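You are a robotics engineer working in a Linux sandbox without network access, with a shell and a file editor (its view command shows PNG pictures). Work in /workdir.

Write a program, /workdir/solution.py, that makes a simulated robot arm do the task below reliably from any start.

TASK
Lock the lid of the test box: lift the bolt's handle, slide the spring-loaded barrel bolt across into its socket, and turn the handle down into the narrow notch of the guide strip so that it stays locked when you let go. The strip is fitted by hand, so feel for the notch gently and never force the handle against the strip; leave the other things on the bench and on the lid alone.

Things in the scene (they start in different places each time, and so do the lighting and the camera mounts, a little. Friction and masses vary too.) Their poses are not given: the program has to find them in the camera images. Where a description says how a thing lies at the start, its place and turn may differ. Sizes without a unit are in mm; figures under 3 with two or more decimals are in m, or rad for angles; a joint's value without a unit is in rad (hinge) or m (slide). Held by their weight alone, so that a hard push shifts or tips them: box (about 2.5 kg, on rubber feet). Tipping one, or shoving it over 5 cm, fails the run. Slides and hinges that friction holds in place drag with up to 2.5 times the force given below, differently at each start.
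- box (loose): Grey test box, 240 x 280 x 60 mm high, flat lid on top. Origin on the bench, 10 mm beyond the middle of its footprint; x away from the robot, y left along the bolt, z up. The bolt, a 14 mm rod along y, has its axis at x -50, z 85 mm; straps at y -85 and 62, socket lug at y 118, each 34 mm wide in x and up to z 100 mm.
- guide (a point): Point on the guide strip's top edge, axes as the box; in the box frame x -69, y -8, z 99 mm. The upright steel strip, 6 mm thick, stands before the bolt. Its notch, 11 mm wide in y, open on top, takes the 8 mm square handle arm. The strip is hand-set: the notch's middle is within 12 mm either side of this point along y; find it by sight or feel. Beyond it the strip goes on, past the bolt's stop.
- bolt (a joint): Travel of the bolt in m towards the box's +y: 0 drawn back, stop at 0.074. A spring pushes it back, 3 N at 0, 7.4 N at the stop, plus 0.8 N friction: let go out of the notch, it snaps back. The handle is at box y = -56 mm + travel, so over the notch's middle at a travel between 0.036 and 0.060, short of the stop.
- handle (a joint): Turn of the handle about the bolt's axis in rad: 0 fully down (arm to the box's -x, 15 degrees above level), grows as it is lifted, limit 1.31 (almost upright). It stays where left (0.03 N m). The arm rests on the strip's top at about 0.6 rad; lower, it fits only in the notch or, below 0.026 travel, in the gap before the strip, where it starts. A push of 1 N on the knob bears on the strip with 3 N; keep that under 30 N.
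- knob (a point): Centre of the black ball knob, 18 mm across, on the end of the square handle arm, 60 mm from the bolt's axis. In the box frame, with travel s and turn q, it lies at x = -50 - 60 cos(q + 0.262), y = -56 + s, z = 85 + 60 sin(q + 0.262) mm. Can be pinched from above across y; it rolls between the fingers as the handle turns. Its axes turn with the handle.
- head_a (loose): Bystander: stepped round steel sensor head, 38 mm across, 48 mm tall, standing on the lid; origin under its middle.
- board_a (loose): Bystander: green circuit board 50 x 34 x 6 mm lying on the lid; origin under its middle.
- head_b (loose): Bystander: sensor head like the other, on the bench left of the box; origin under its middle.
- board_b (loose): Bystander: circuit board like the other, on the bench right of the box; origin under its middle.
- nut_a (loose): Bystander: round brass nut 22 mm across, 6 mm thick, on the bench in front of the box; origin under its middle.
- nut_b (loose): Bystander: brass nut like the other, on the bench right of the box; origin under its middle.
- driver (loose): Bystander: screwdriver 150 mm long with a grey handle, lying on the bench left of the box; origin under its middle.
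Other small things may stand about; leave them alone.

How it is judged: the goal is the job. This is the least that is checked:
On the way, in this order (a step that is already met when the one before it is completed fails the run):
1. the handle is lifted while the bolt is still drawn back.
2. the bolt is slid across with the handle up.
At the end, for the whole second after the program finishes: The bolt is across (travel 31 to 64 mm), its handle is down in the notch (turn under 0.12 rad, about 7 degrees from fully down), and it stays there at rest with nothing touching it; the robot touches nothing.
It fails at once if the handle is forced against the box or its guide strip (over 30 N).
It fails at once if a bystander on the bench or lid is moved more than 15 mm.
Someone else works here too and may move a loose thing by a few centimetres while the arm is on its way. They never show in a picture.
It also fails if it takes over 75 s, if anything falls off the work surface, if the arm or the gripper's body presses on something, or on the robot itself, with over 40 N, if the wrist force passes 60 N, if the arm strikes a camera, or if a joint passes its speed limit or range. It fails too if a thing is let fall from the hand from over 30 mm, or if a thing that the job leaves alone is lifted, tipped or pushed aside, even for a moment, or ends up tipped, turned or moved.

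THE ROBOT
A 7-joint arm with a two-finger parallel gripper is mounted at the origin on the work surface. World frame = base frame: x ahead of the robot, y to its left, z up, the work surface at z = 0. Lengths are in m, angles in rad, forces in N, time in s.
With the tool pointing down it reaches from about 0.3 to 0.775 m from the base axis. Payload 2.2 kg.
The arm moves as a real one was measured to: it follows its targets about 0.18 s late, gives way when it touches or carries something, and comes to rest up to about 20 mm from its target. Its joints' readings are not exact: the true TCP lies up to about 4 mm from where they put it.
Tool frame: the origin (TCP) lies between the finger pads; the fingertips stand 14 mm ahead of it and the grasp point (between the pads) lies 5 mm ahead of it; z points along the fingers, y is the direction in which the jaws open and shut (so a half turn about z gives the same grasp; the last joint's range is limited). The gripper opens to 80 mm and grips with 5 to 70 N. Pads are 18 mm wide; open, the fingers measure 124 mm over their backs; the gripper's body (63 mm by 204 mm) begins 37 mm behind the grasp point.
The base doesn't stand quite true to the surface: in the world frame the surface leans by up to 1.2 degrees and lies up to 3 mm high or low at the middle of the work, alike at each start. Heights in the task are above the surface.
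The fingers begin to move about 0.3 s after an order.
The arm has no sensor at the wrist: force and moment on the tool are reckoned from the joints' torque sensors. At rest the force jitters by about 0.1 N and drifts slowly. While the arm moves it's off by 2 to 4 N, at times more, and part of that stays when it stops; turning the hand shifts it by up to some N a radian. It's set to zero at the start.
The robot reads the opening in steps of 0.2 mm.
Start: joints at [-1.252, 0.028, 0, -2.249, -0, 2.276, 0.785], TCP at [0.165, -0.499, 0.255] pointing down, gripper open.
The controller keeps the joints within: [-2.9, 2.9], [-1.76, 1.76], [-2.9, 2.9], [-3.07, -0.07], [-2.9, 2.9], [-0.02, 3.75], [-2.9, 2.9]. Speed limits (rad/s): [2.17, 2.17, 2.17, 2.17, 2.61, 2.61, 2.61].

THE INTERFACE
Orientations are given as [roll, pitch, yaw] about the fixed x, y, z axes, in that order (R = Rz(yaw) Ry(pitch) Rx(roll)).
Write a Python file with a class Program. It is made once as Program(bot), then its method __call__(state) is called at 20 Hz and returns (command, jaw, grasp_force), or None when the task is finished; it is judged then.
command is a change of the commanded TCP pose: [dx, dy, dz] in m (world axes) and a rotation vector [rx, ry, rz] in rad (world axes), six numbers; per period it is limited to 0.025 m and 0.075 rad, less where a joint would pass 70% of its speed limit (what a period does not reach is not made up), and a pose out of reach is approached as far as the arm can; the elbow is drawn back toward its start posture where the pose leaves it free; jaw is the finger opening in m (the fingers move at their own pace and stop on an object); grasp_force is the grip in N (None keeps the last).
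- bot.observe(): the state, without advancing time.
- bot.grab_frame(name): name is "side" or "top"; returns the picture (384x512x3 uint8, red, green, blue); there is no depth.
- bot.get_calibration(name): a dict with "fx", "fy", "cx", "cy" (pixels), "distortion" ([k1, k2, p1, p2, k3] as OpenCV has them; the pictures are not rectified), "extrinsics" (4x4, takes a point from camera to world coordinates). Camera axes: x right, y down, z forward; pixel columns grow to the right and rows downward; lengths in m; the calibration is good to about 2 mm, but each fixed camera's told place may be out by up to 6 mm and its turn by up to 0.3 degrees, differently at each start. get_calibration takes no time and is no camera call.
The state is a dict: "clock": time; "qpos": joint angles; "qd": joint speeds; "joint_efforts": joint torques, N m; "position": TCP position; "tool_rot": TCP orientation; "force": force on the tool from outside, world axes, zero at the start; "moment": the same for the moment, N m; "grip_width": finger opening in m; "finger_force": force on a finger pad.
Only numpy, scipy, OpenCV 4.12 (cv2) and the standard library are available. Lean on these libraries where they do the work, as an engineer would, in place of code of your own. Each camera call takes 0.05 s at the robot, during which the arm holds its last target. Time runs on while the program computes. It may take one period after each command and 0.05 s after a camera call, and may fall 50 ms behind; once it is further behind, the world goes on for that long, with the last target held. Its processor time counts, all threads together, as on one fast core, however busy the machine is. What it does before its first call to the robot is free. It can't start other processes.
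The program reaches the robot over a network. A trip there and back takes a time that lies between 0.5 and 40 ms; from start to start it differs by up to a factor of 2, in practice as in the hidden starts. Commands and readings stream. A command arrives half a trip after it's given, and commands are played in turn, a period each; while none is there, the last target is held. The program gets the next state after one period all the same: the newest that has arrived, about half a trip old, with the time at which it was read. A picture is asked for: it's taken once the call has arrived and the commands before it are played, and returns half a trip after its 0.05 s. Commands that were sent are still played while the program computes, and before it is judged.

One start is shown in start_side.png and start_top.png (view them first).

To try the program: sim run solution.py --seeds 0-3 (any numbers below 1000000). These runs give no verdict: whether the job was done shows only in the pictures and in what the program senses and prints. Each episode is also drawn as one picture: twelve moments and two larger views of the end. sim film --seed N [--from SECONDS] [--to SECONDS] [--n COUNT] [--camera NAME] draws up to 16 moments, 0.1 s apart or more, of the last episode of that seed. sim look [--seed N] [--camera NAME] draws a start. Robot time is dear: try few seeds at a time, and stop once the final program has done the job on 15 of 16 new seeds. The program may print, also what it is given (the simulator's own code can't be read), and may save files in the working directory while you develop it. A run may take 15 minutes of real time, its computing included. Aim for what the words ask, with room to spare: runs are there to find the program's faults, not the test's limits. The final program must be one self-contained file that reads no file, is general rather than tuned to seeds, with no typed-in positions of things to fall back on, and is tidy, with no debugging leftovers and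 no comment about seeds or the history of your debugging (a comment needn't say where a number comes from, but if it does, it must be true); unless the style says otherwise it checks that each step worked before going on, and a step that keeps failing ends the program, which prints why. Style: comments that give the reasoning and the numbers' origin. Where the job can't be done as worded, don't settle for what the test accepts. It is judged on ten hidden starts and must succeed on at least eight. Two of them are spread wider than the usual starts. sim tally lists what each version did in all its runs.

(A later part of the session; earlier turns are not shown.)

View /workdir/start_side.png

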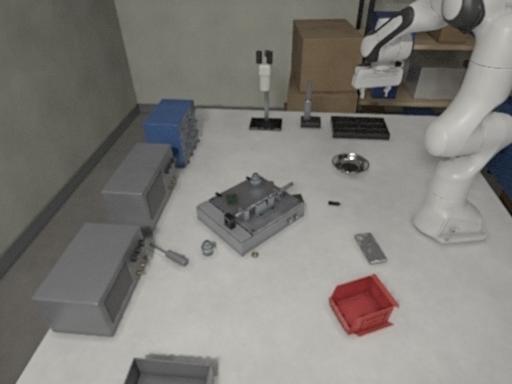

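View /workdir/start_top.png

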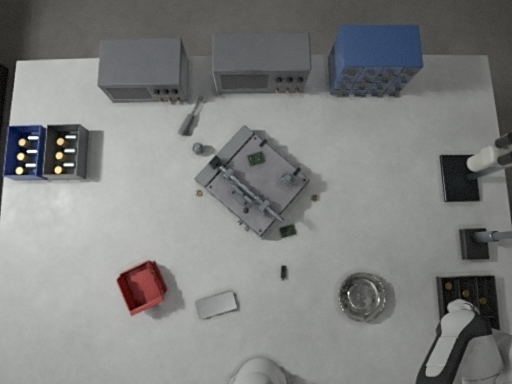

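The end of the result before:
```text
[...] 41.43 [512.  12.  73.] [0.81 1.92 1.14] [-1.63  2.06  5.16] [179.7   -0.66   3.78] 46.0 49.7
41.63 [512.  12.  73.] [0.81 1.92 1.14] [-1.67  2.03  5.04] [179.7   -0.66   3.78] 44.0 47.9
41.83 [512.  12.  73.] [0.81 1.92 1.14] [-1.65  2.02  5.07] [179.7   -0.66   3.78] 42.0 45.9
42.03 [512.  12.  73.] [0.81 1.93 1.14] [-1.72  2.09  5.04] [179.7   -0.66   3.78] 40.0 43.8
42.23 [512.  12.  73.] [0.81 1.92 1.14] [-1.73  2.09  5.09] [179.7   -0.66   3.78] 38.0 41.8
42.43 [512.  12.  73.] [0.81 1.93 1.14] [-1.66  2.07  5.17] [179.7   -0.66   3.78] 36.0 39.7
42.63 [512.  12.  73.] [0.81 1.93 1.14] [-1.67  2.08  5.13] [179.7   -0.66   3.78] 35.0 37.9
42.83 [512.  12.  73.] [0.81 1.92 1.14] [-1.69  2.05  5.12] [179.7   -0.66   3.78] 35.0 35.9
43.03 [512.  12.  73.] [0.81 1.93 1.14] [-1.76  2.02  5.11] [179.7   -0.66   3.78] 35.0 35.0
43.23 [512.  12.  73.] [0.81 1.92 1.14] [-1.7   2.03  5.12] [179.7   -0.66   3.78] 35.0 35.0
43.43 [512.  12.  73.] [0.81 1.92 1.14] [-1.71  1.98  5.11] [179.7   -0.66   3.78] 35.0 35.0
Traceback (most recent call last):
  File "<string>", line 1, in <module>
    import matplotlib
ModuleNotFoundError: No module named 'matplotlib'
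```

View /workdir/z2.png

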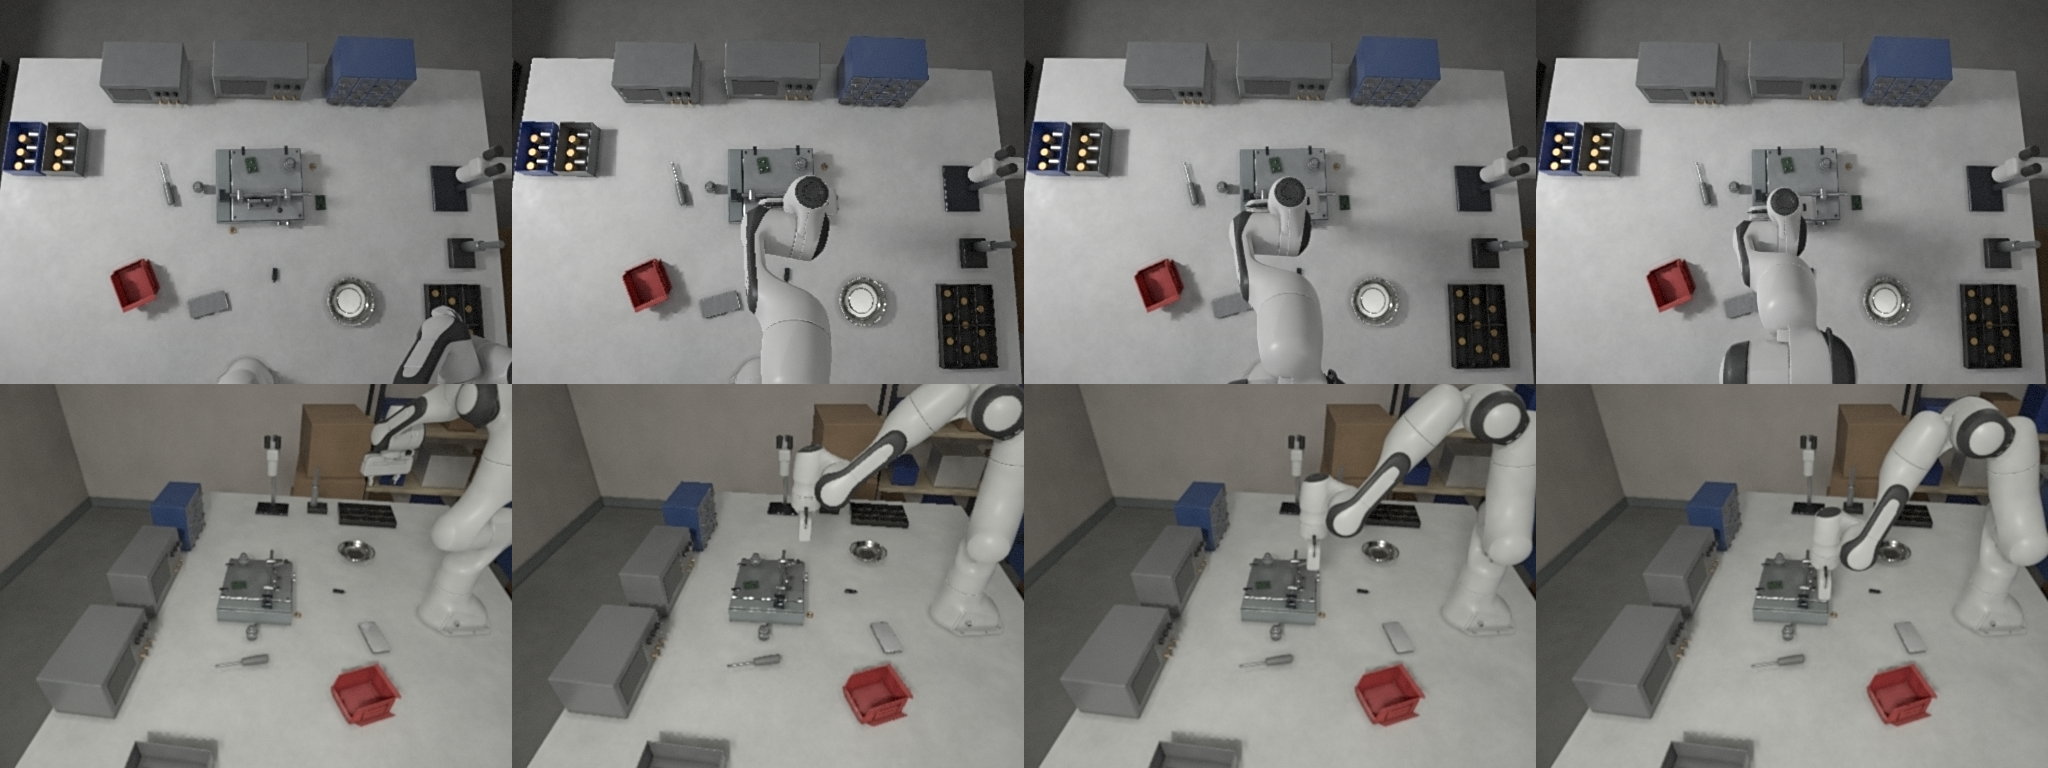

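```bash
cd /workdir; cat > vis.py <<'E'
import cv2
import numpy as np
from scipy.ndimage import map_coordinates
from scipy.optimize import minimize
from scipy.spatial.transform import Rotation
MM=1e-3
SCREWS = np.array([[97, 81, 61], [97, -124, 61], [-113, 81, 61], [-113, -124, 61]]) * MM
BLOCKS = np.array([[102, 51, 64], [102, -89, 64], [-50, 118, 98]]) * MM
KNOB=np.array([-108,-56,100.5])*MM
BARE = np.array([[x,y,60] for x in (-5,) for y in (-100,-60,-20,20,60)]+[[x,118,60] for x in (-110,0,40,80)]+[[-112,y,60] for y in (-95,20,55)])*MM

def to_world(pose, points):
    return Rotation.from_euler("z", pose[2]).apply(points) + [pose[0], pose[1], 0.0]

class View:
    def __init__(self, frames, cal):
        self.cal=cal
        self.grey = np.log(np.mean(frames, axis=0).max(axis=2) + 5).astype(np.float32)
        self.fine, self.coarse = self.darkness(5, 0.7), self.darkness(13, 1.2)
    def darkness(self, size, blur):
        disc = cv2.getStructuringElement(cv2.MORPH_ELLIPSE, (size, size))
        return cv2.GaussianBlur(cv2.morphologyEx(self.grey, cv2.MORPH_BLACKHAT, disc), (0, 0), blur)
    def pixels(self, points):
        c=self.cal
        T=np.linalg.inv(c['extrinsics'])
        K=np.array([[c['fx'],0,c['cx']],[0,c['fy'],c['cy']],[0,0,1]])
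        uv=cv2.projectPoints(points.reshape(-1,3),cv2.Rodrigues(T[:3,:3])[0],T[:3,3],K,np.asarray(c['distortion']))[0]
        return uv.reshape(points.shape[:-1]+(2,))
    def sample(self, image, points, order=1):
        uv=self.pixels(points)
        return map_coordinates(image,[uv[...,1],uv[...,0]],order=order,prefilter=False)
    def layers(self, knob):
        return [(np.tanh(self.fine/.12), SCREWS),(np.tanh(self.coarse/.4), np.vstack([BLOCKS,knob])),(-.5*np.tanh(self.fine/.12)-.25*np.tanh(self.coarse/.4),BARE)]
    def votes(self, centre, reach, yaws, step=.004, knob=KNOB):
        n=int(reach/step);pad=int(.18/step)
        a=np.arange(-n-pad,n+pad+1)*step
        X,Y=np.meshgrid(a+centre[0],a+centre[1],indexing='ij')
        out=np.zeros((len(yaws),2*n+1,2*n+1),np.float32)
        for image,marks in self.layers(knob):
            for z in np.unique(marks[:,2]):
                plane=self.sample(image,np.dstack([X,Y,X*0+z]))
                for k,yaw in enumerate(yaws):
                    for i,j,_ in np.rint(to_world((0,0,yaw),marks[marks[:,2]==z])/step).astype(int)+pad:
                        out[k]+=plane[i:i+2*n+1,j:j+2*n+1]
        return out
    def refine(self,pose):
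        def cost(p):
            return -np.sqrt(self.sample(self.fine,to_world(p,SCREWS),3)+.01).sum()-.5*np.sqrt(self.sample(self.coarse,to_world(p,BLOCKS[:2]),3)+.01).sum()
        simplex=pose+np.vstack([np.zeros(3),np.diag([.002,.002,.015])])
        return minimize(cost,pose,method='Nelder-Mead',options=dict(initial_simplex=simplex,xatol=1e-4,fatol=1e-4)).x
E
cat > v2.py <<'E'
from vis import *
import pickle,glob,time
np.set_printoptions(precision=1,suppress=True,linewidth=200)
D=[pickle.load(open(f,'rb')) for f in sorted(glob.glob('data/cap*'))]
R=[]
for d in D:
    t=time.process_time()
    V=[View(d[c],d[c+'_cal']) for c in('top','side')]
    yaws=np.arange(-1.6,1.6,.025);s=''
    c=np.array([.6,0]);reach=.36;P=[]
    for v in V:
        vo=v.votes(c,reach,yaws);k,i,j=np.unravel_index(vo.argmax(),vo.shape);n=vo.shape[1]//2
        p=np.array([c[0]+(i-n)*.004,c[1]+(j-n)*.004,yaws[k]]);b=vo.max();vo[max(0,k-4):k+5,max(0,i-4):i+5,max(0,j-4):j+5]=0
        p=v.refine(p);P.append(p)
        s+=' %.1f/%.1f '%(b,vo.max())+str(p*1e3)
    # per-mark residuals
    r=[]
    for v,p in zip(V,P):
      for im,ms in((v.fine,SCREWS),(v.coarse,np.vstack([BLOCKS,KNOB]))):
        for m in ms:
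            a=np.arange(-12,12.1,.5)*MM;X,Y=np.meshgrid(a,a,indexing='ij');w=v.sample(im,to_world(p,(m+np.dstack([X,Y,X*0])).reshape(-1,3)),3).reshape(X.shape)
            w=np.maximum(w-.6*w.max(),0);r.append([(w*X).sum()/w.sum(),(w*Y).sum()/w.sum()])
    R.append(r)
    print(s,(P[1]-P[0])*1e3,'%.2f'%(time.process_time()-t))
R=np.array(R)*1e3;print(np.hstack([np.median(R,0),R.std(0)]));print(R[:,7].T)
E
python3 v2.py
```

```text
 6.8/4.0 [514.8 121.2 345.3] 5.8/4.0 [520.1 113.9 351.3] [ 5.4 -7.2  5.9] 0.45
 7.1/4.5 [625.7 -26.7  37.6] 5.5/4.1 [629.1 -20.1  57.8] [ 3.4  6.5 20.3] 0.35
 6.7/4.1 [669.4  35.6 146.5] 5.8/3.6 [662.8  40.6 172.3] [-6.6  5.  25.8] 0.32
 7.3/4.2 [543.   -0.8 346.6] 6.1/3.8 [543.    0.4 360.3] [ 0.   1.1 13.7] 0.32
 7.1/4.6 [ 679.    46.  -257.9] 5.4/3.4 [ 679.    46.8 -242.1] [-0.   0.8 15.8] 0.32
 7.0/4.5 [607.   30.4  31. ] 6.5/4.2 [608.9  35.9  43.4] [ 1.9  5.5 12.4] 0.32
 7.1/4.7 [ 618.   -25.1 -105.9] 5.5/4.0 [618.6 -19.1 -97.6] [0.6 6.  8.3] 0.33
 6.6/3.9 [608.1 -78.3 139.9] 6.1/4.7 [609.3 -75.7 153.6] [ 1.2  2.6 13.7] 0.33
 7.0/4.2 [585.5  58.3  91.7] 5.3/3.6 [581.7  70.4 116.7] [-3.9 12.  24.9] 0.36
 7.2/4.3 [613.5 173.7 578.3] 6.3/3.6 [609.9 169.5 585.2] [-3.5 -4.2  6.9] 0.38
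 6.7/4.1 [ 586.2 -128.4 -446.6] 4.0/4.0 [ 429.5 -116.9 -343.4] [-156.7   11.6  103.2] 0.39
 6.4/4.8 [ 627.9  -74.3 -123.4] 4.0/3.2 [ 642.6  -75.6 -115.8] [14.7 -1.3  7.6] 0.36
[[-2.1  8.2  2.2  3.4]
 [-0.7 -1.9  0.7  1.9]
 [ 0.3  8.2  2.   3.7]
 [-0.7 -0.4  1.7  1.3]
 [-0.6 -0.1  1.   0.3]
 [-1.1  0.3  0.8  0.3]
 [-0.2 -4.8  0.9  1.8]
 [ 7.  -0.9  1.9  0.6]
 [ 0.7 -2.1  1.3  2.8]
 [-0.9  1.5  2.3  1.9]
 [-0.1 -0.2  2.4  1.8]
 [ 1.8  1.3  5.   5. ]
 [-0.1  2.4  1.4  1.7]
 [-4.6  2.5  2.3  1.8]
 [ 1.7 -1.5  1.4  1.2]
 [ 1.5 -7.3  4.7  1.6]]
[[ 4.2  7.7  9.6  5.7  6.6  5.1  9.1  7.5  8.5  5.   4.7  9.3]
 [-0.2 -1.6 -1.3 -0.7 -0.1 -1.1 -1.1 -1.3 -0.3 -0.5  0.5 -1.4]]
```

```bash
cd /workdir; cat > v3.py <<'E'
from vis import *
import pickle,glob
from scipy.optimize import least_squares
np.set_printoptions(precision=1,suppress=True,linewidth=200)
D=[pickle.load(open(f,'rb')) for f in sorted(glob.glob('data/cap*'))]
P0=np.load('poses.npy');obs=[];VV=[]
M0=np.vstack([SCREWS,BLOCKS[:2]])
def kn(q):return np.array([-50-60*np.cos(q+.262),-56,85+60*np.sin(q+.262)])*MM
def peak(im,uv,r):
    a=np.arange(-r,r+.01,.1);U,V=np.meshgrid(a+uv[0],a+uv[1]);w=map_coordinates(im,[V,U],order=3,prefilter=False);i=np.unravel_index(w.argmax(),w.shape)
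    return np.array([U[i],V[i]]),(0<i[0]<len(a)-1 and 0<i[1]<len(a)-1)
crops=[]
for n,d in enumerate(D):
    V=[View(d[c],d[c+'_cal']) for c in('top','side')];VV.append(V)
    for c,v in enumerate(V):
        yaws=P0[n][2]+np.arange(-1,2)*.01;vo=v.votes(P0[n],.016,yaws,.002);k,i,j=np.unravel_index(vo.argmax(),vo.shape)
        p=v.refine(np.array([P0[n][0]+(i-8)*.002,P0[n][1]+(j-8)*.002,yaws[k]]))
        uv=v.pixels(to_world(p,np.vstack([M0,kn(.15)])))
        for m in range(7):
            im=v.fine if m<4 else cv2.GaussianBlur(v.coarse,(0,0),1.0) 
            u,ok=peak(im,uv[m],1.5 if m<4 else 3)
            if ok:obs.append((n,c,m,u))
        if c==1:
            t=cv2.getRectSubPix(np.mean(d['side'],0).astype(np.float32),(41,41),tuple(uv[6]));t=cv2.resize(t,None,fx=8,fy=8,interpolation=cv2.INTER_CUBIC)[...,::-1].copy()*1.4
            for q in (0,.15,.3):
                u=(v.pixels(to_world(p,kn(q)[None]))[0]-uv[6]+20.5)*8;cv2.circle(t,tuple(u.astype(int)),3,(0,0,255),-1)
            crops.append(t)
cv2.imwrite('z.png',np.vstack([np.hstack(crops[i:i+4]) for i in(0,4,8)]).clip(0,255).astype(np.uint8))
def un(x):return x[:18].reshape(6,3),x[18:21],x[21:69].reshape(12,4),x[69:].reshape(12,2,6)
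def res(x):
    M,pl,B,C=un(x);r=[]
    for n in range(12):
        W=to_world(B[n],np.vstack([M,kn(B[n,3])]));W[:,2]+=pl[0]+pl[1]*(W[:,0]-.55)+pl[2]*W[:,1]
        for c in(0,1):
            o=VV[n][c].cal['extrinsics'][:3,3];uv=VV[n][c].pixels(Rotation.from_rotvec(C[n,c,3:]).apply(W-o)+o+C[n,c,:3])
            r+=[(uv[m]-u)/(.2 if m<4 else .35) for nn,cc,m,u in obs if nn==n and cc==c]
    return np.r_[np.ravel(r),C[...,:3].ravel()/.003,C[...,3:].ravel()/.0025,(M[:4,2]-.061)/.0003,(M[:4,0].mean()+.009)/.003,(M[0,0]-M[1,0])/1e-4]
x0=np.r_[M0.ravel(),0,0,0,np.c_[P0,np.full(12,.15)].ravel(),np.zeros(144)]
s=least_squares(res,x0,loss='soft_l1',x_scale=.01,max_nfev=30);M,pl,B,C=un(s.x)
print(len(obs),s.cost,np.median(abs(s.fun)));print(M*1e3,pl*1e3);print(B*1e3);print((B[:,:3]-P0)*1e3)
E
time python3 v3.py
```

View /workdir/z.png

```text
161 149.51497186747815 0.3653575497846697
[[  95.6   80.4   61. ]
 [  95.6 -124.7   60.9]
 [-115.2   81.1   61.1]
 [-115.3 -124.    61.1]
 [ 101.7   50.5   60.5]
 [  98.7  -89.6   63. ]] [-1.8 -9.9 12.5]
[[ 519.5  115.6  347.7  118. ]
 [ 627.8  -21.4   42.4  141.9]
 [ 668.6   32.6  151.   278.1]
 [ 543.8    1.5  350.9  140.3]
 [ 682.6   41.1 -252.2  167.4]
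 [ 609.3   30.    36.2  113.4]
 [ 620.4  -24.7 -103.4  268.5]
 [ 610.3  -74.5  143.4  163.4]
 [ 584.6   59.1  100.   270.5]
 [ 613.5  175.1  582.5  112. ]
 [ 587.9 -127.2 -443.2   56.1]
 [ 636.6  -73.7 -119.6  267.2]]
[[ 5.2 -5.1  0.4]
 [ 3.1  5.8 -3. ]
 [-0.7 -2.6  1.9]
 [ 0.6  2.1  4.7]
 [ 4.1 -4.7 -1. ]
 [ 2.8 -1.   5.3]
 [ 2.7  0.3 -0.8]
 [ 2.6  4.1 -2.3]
 [-1.   0.   4.4]
 [ 0.1  1.6  3.3]
 [ 2.5  1.1  7.6]
 [ 9.3  0.9 -3.2]]

real	0m12.801s
user	0m19.800s
sys	0m0.660s
```

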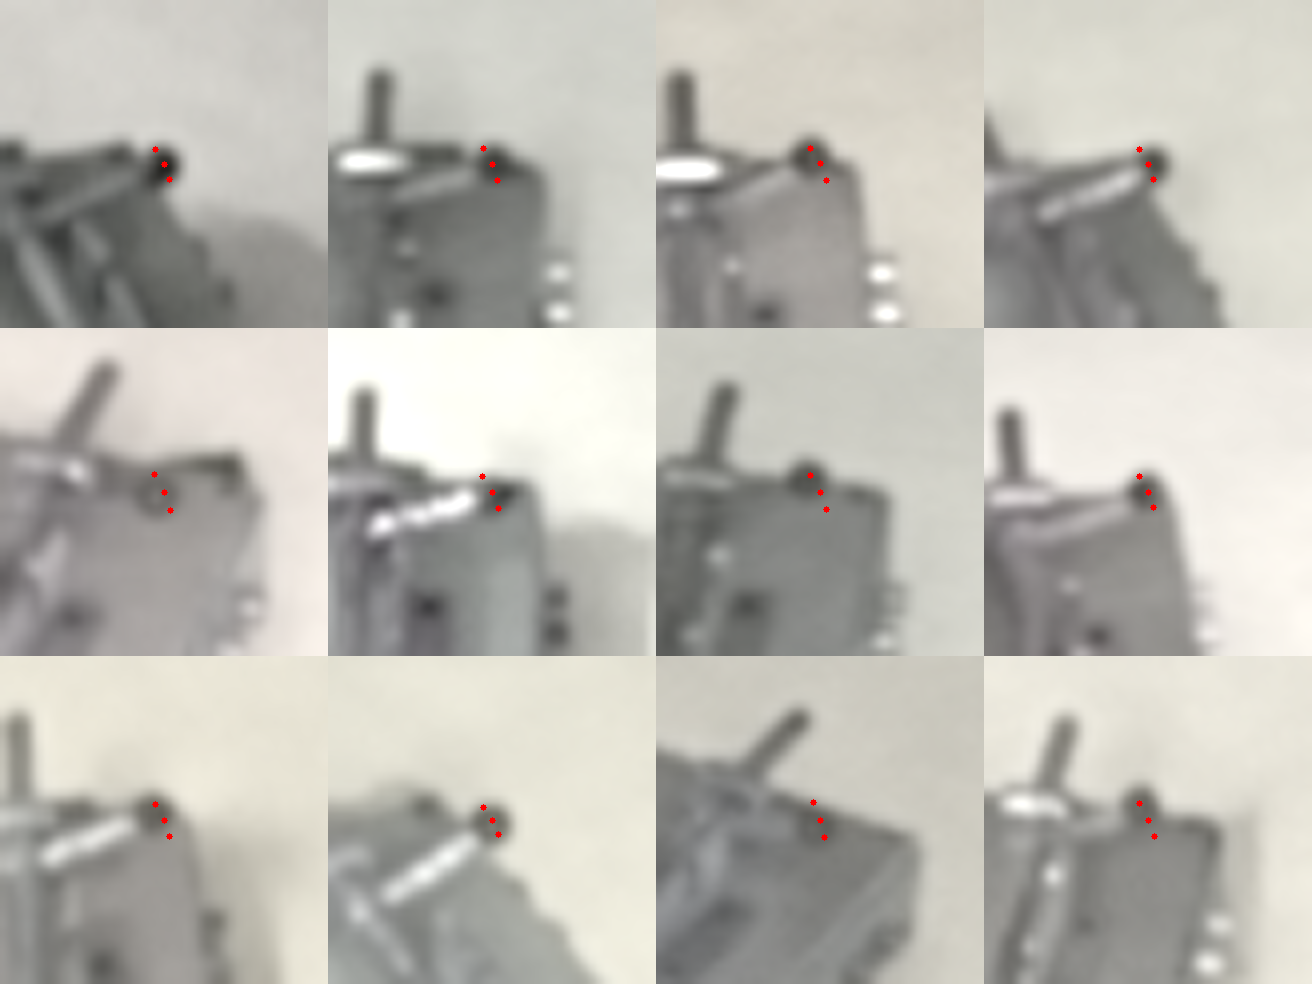

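```bash
cd /workdir; cat > p2.py <<'E'
import pickle,numpy as np
from scipy.optimize import least_squares
L,ims,cal=pickle.load(open('data/exp1.pkl','rb'))
np.set_printoptions(precision=2,suppress=True,linewidth=200)
for l in L:
    if 9.6<l['clock']<10.3 or 27.0<l['clock']<27.7 or 25.2<l['clock']<25.8: print('%.2f'%l['clock'],l['cmd']*1e3,l['position']*1e3,l['qd']*1e3,l['finger_force'])
print([round(l['finger_force'],2) for l in L[80:95]])
E
python3 p2.py
cat > v4.py <<'E'
import vis
from vis import *
import pickle,glob
vis.SCREWS[:]=np.array([[95.5,80.7,61],[95.5,-124.3,61],[-115.3,80.7,61],[-115.3,-124.3,61]])*MM
vis.BLOCKS[:2]=np.array([[100,50.5,62],[100,-89.5,62]])*MM
np.set_printoptions(precision=1,suppress=True,linewidth=200)
D=[pickle.load(open(f,'rb')) for f in sorted(glob.glob('data/cap*'))]
P0=np.load('poses.npy');prof=[];A=[]
for d,p in zip(D,P0):
    v=View(d['top'],d['top_cal']);p=v.refine(p+[.002,0,0])
    X,Y,G=np.meshgrid(np.arange(-95,-78,.5),np.arange(-45,-5,.25),np.arange(46,55,.5),indexing='ij')
    f=lambda x,y:np.sqrt(np.maximum(v.sample(v.fine,to_world(p,np.c_[x.ravel(),y.ravel(),np.full(x.size,64)]*MM),3),0))
    s=f(X,Y)+f(X,Y+G);i=s.argmax();x,y,g=X.flat[i],Y.flat[i],G.flat[i];mid=y+g/2
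    yy=np.arange(-45,45,.25)
    pr=np.mean([v.sample(v.grey,to_world(p,np.c_[yy*0+xx,yy+mid,yy*0+99]*MM),3) for xx in(-71,-70,-69)],0);prof.append(pr)
    w=(yy>-18)&(yy<0);print(x,mid,g,round(s.max(),2),yy[w][pr[w].argmin()])
    xx,y2=np.meshgrid(np.arange(-40,-110,-.25),np.arange(60,-70,-.25),indexing='ij')
    A.append(np.exp(v.sample(v.grey,to_world(p,np.c_[xx.ravel(),y2.ravel()+mid,np.full(xx.size,99)]*MM),3)).reshape(xx.shape))
m=np.mean(prof,0);print(np.c_[yy,m*100][100:200:4].T)
cv2.imwrite('z.png',cv2.resize((np.mean(A,0)*2-80).clip(0,255).astype(np.uint8),None,fx=2,fy=2))
E
python3 v4.py
```

View /workdir/z.png

```text
9.62 [535.4 -18.  160. ] [526.05 -19.66 159.29] [ 17.26  18.82 -17.23  26.13   0.95  -0.15  -1.17] 0.0
9.67 [535.8 -18.  160. ] [526.49 -19.67 159.26] [ 17.81  18.3  -16.05  24.96  -1.61  -1.23  -0.9 ] 0.0
9.72 [536.2 -18.  160. ] [526.93 -19.69 159.24] [ 18.99  21.53 -16.57  26.51   2.97  -1.55  -0.6 ] 0.0
9.77 [536.6 -18.  160. ] [527.37 -19.7  159.22] [ 16.61  19.05 -17.98  25.44  -0.66  -2.67   1.77] 0.0
9.82 [537. -18. 160.] [527.81 -19.71 159.19] [ 18.84  20.26 -15.35  24.61  -1.03  -0.34  -1.74] 0.0
9.87 [537. -18. 160.] [528.25 -19.72 159.17] [ 16.12  20.09 -13.3   26.57   0.53  -0.05   1.34] 0.0
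9.92 [537. -18. 160.] [528.68 -19.74 159.14] [ 15.85  20.04 -15.65  26.65   0.83  -3.56  -0.69] 0.0
9.97 [537. -18. 160.] [529.12 -19.75 159.12] [ 15.93  20.27 -14.42  26.97   0.85  -0.72   0.54] 0.0
10.02 [537. -18. 160.] [529.51 -19.76 159.08] [ 16.28  17.38 -15.99  21.94  -0.17  -1.74  -1.11] 0.0
10.07 [537. -18. 160.] [529.8  -19.78 159.03] [ 18.18  12.81 -14.19  14.74   0.93  -0.3   -0.17] 0.0
10.12 [537. -18. 160.] [529.99 -19.8  158.96] [ 13.19   9.28 -13.74   9.65  -1.4   -1.77  -1.7 ] 0.0
10.17 [537. -18. 160.] [530.11 -19.81 158.9 ] [ 15.54   5.32 -12.27   3.66  -1.71  -1.98   0.16] 0.0
10.22 [537. -18. 160.] [530.17 -19.83 158.85] [ 13.05   1.61 -13.83   1.93   1.39   0.15  -0.84] 0.0
10.27 [537. -18. 160.] [530.2  -19.85 158.83] [ 13.46   0.86 -12.21  -0.35  -0.96  -0.68   0.41] 0.0
25.22 [517.  -18.  160.8] [516.41 -16.99 163.59] [ 0.81 19.7   0.12 -0.76  1.76 17.76 -1.03] 0.0
25.27 [517.  -18.  160.4] [516.41 -16.99 163.16] [ 0.37 19.03  1.59 -4.49 -0.71 22.02 -0.73] 0.0
25.32 [517. -18. 160.] [516.42 -16.99 162.73] [-2.25 18.55 -0.57 -0.84 -1.47 20.36 -1.05] 0.0
25.37 [517. -18. 160.] [516.43 -16.99 162.31] [-0.13 18.36  1.25 -0.74 -0.51 21.89  1.72] 0.0
25.42 [517. -18. 160.] [516.43 -16.99 161.9 ] [-0.22 17.29  0.18 -3.14 -0.47 19.7  -0.68] 0.0
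25.47 [517. -18. 160.] [516.44 -17.   161.5 ] [-0.12 16.81 -1.81 -0.96  0.04 19.89 -1.55] 0.0
25.52 [517. -18. 160.] [516.44 -17.   161.13] [-0.53 13.77  1.51 -0.02  1.9  15.93  0.02] 0.0
25.57 [517. -18. 160.] [516.44 -16.99 160.85] [-2.38 10.49 -1.41 -1.63 -1.47 11.01  0.87] 0.0
25.62 [517. -18. 160.] [516.43 -17.   160.65] [-0.13  6.41 -3.53 -0.17 -0.05  2.51 -0.19] 0.0
25.67 [517. -18. 160.] [516.43 -17.   160.54] [-1.18  1.65 -1.22 -1.74 -1.09  1.52 -0.47] 0.0
25.72 [517. -18. 160.] [516.43 -17.   160.51] [ 1.3  -0.03 -1.09  0.63  2.12 -1.09  1.87] 0.0
25.77 [517. -18. 160.] [516.43 -17.   160.51] [-1.93  0.82  0.18  0.45  1.62 -0.83 -0.85] 0.0
27.02 [512.88   6.74 110.52] [513.01  -4.42 124.28] [ 41.8  131.72  11.49 -14.24   2.84 140.91  14.38] 0.0
27.07 [512.69   7.86 108.28] [512.79  -3.02 121.33] [ 42.82 130.56  10.14 -10.92   1.02 137.19  30.12] 0.0
27.12 [512.52   8.88 106.24] [512.58  -1.64 118.47] [ 42.62 123.32   8.87  -9.79   1.49 131.54  35.51] 0.0
27.17 [512.37   9.78 104.44] [512.38  -0.29 115.72] [ 41.32 121.23   8.74  -6.47  -0.19 127.15  42.72] 0.0
27.22 [512.24  10.54 102.92] [512.2    1.01 113.1 ] [ 42.38 114.23   5.93  -4.55  -0.68 118.98  44.06] 0.0
27.27 [512.14  11.16 101.68] [512.03   2.24 110.64] [ 39.5  111.83   4.96  -0.21   2.88 106.25  41.9 ] 0.0
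27.32 [512.06  11.62 100.76] [511.88   3.38 108.38] [36.49 98.09  4.6  -0.62  0.49 98.69 38.95] 0.0
27.37 [512.02  11.9  100.2 ] [511.75   4.4  106.32] [34.71 89.    1.83 -1.14  1.06 88.2  35.89] 0.0
27.42 [512.  12. 100.] [511.62   5.29 104.5 ] [27.88 78.44  1.27  0.35  1.27 73.61 32.65] 0.0
27.47 [512.  12. 100.] [511.49   6.03 102.94] [24.94 64.77 -0.21  1.35 -1.99 61.05 27.03] 0.0
27.52 [512.  12. 100.] [511.38   6.6  101.67] [18.41 51.79 -1.14 -1.13  1.85 48.72 17.81] 0.0
27.57 [512.  12. 100.] [511.28   7.01 100.72] [11.35 36.5  -0.33 -0.03 -2.24 30.51 11.8 ] 0.0
27.62 [512.  12. 100.] [511.2    7.25 100.11] [ 6.15 20.59 -0.17  0.21 -1.79 18.74  5.79] 0.0
27.67 [512.  12. 100.] [511.16   7.35  99.81] [ 0.71  8.51 -0.31 -2.01  0.56  4.52  0.83] 0.0
[0.0, 0.0, 0.0, 0.0, 0.0, 0.0, 0.0, 0.0, 0.0, 0.0, 0.0, 0.0, 0.0, 0.0, 0.0]
-81.0 -3.5 50.5 1.12 -13.0
-81.0 3.5 50.5 1.23 -6.25
-81.5 8.25 51.5 1.15 -6.5
-81.5 -8.75 52.0 1.15 -7.25
-80.5 3.25 51.0 1.06 -7.75
-81.0 -10.75 51.0 1.19 -6.75
-80.5 -3.75 51.0 1.14 -7.25
-81.5 13.0 51.0 1.08 -7.25
-80.5 6.25 50.0 1.27 -8.0
-81.0 10.0 51.0 1.32 -7.25
-80.5 1.25 51.5 0.93 -7.5
-81.0 -7.5 51.0 1.12 -6.75
[[-20.  -19.  -18.  -17.  -16.  -15.  -14.  -13.  -12.  -11.  -10.   -9.   -8.   -7.   -6.   -5.   -4.   -3.   -2.   -1.    0.    1.    2.    3.    4. ]
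 [475.  476.4 478.2 479.8 480.1 478.2 473.8 467.1 459.2 451.4 444.7 439.8 437.  436.1 437.1 439.8 444.4 450.4 456.8 462.6 467.  470.  471.7 472.7 473.2]]
```

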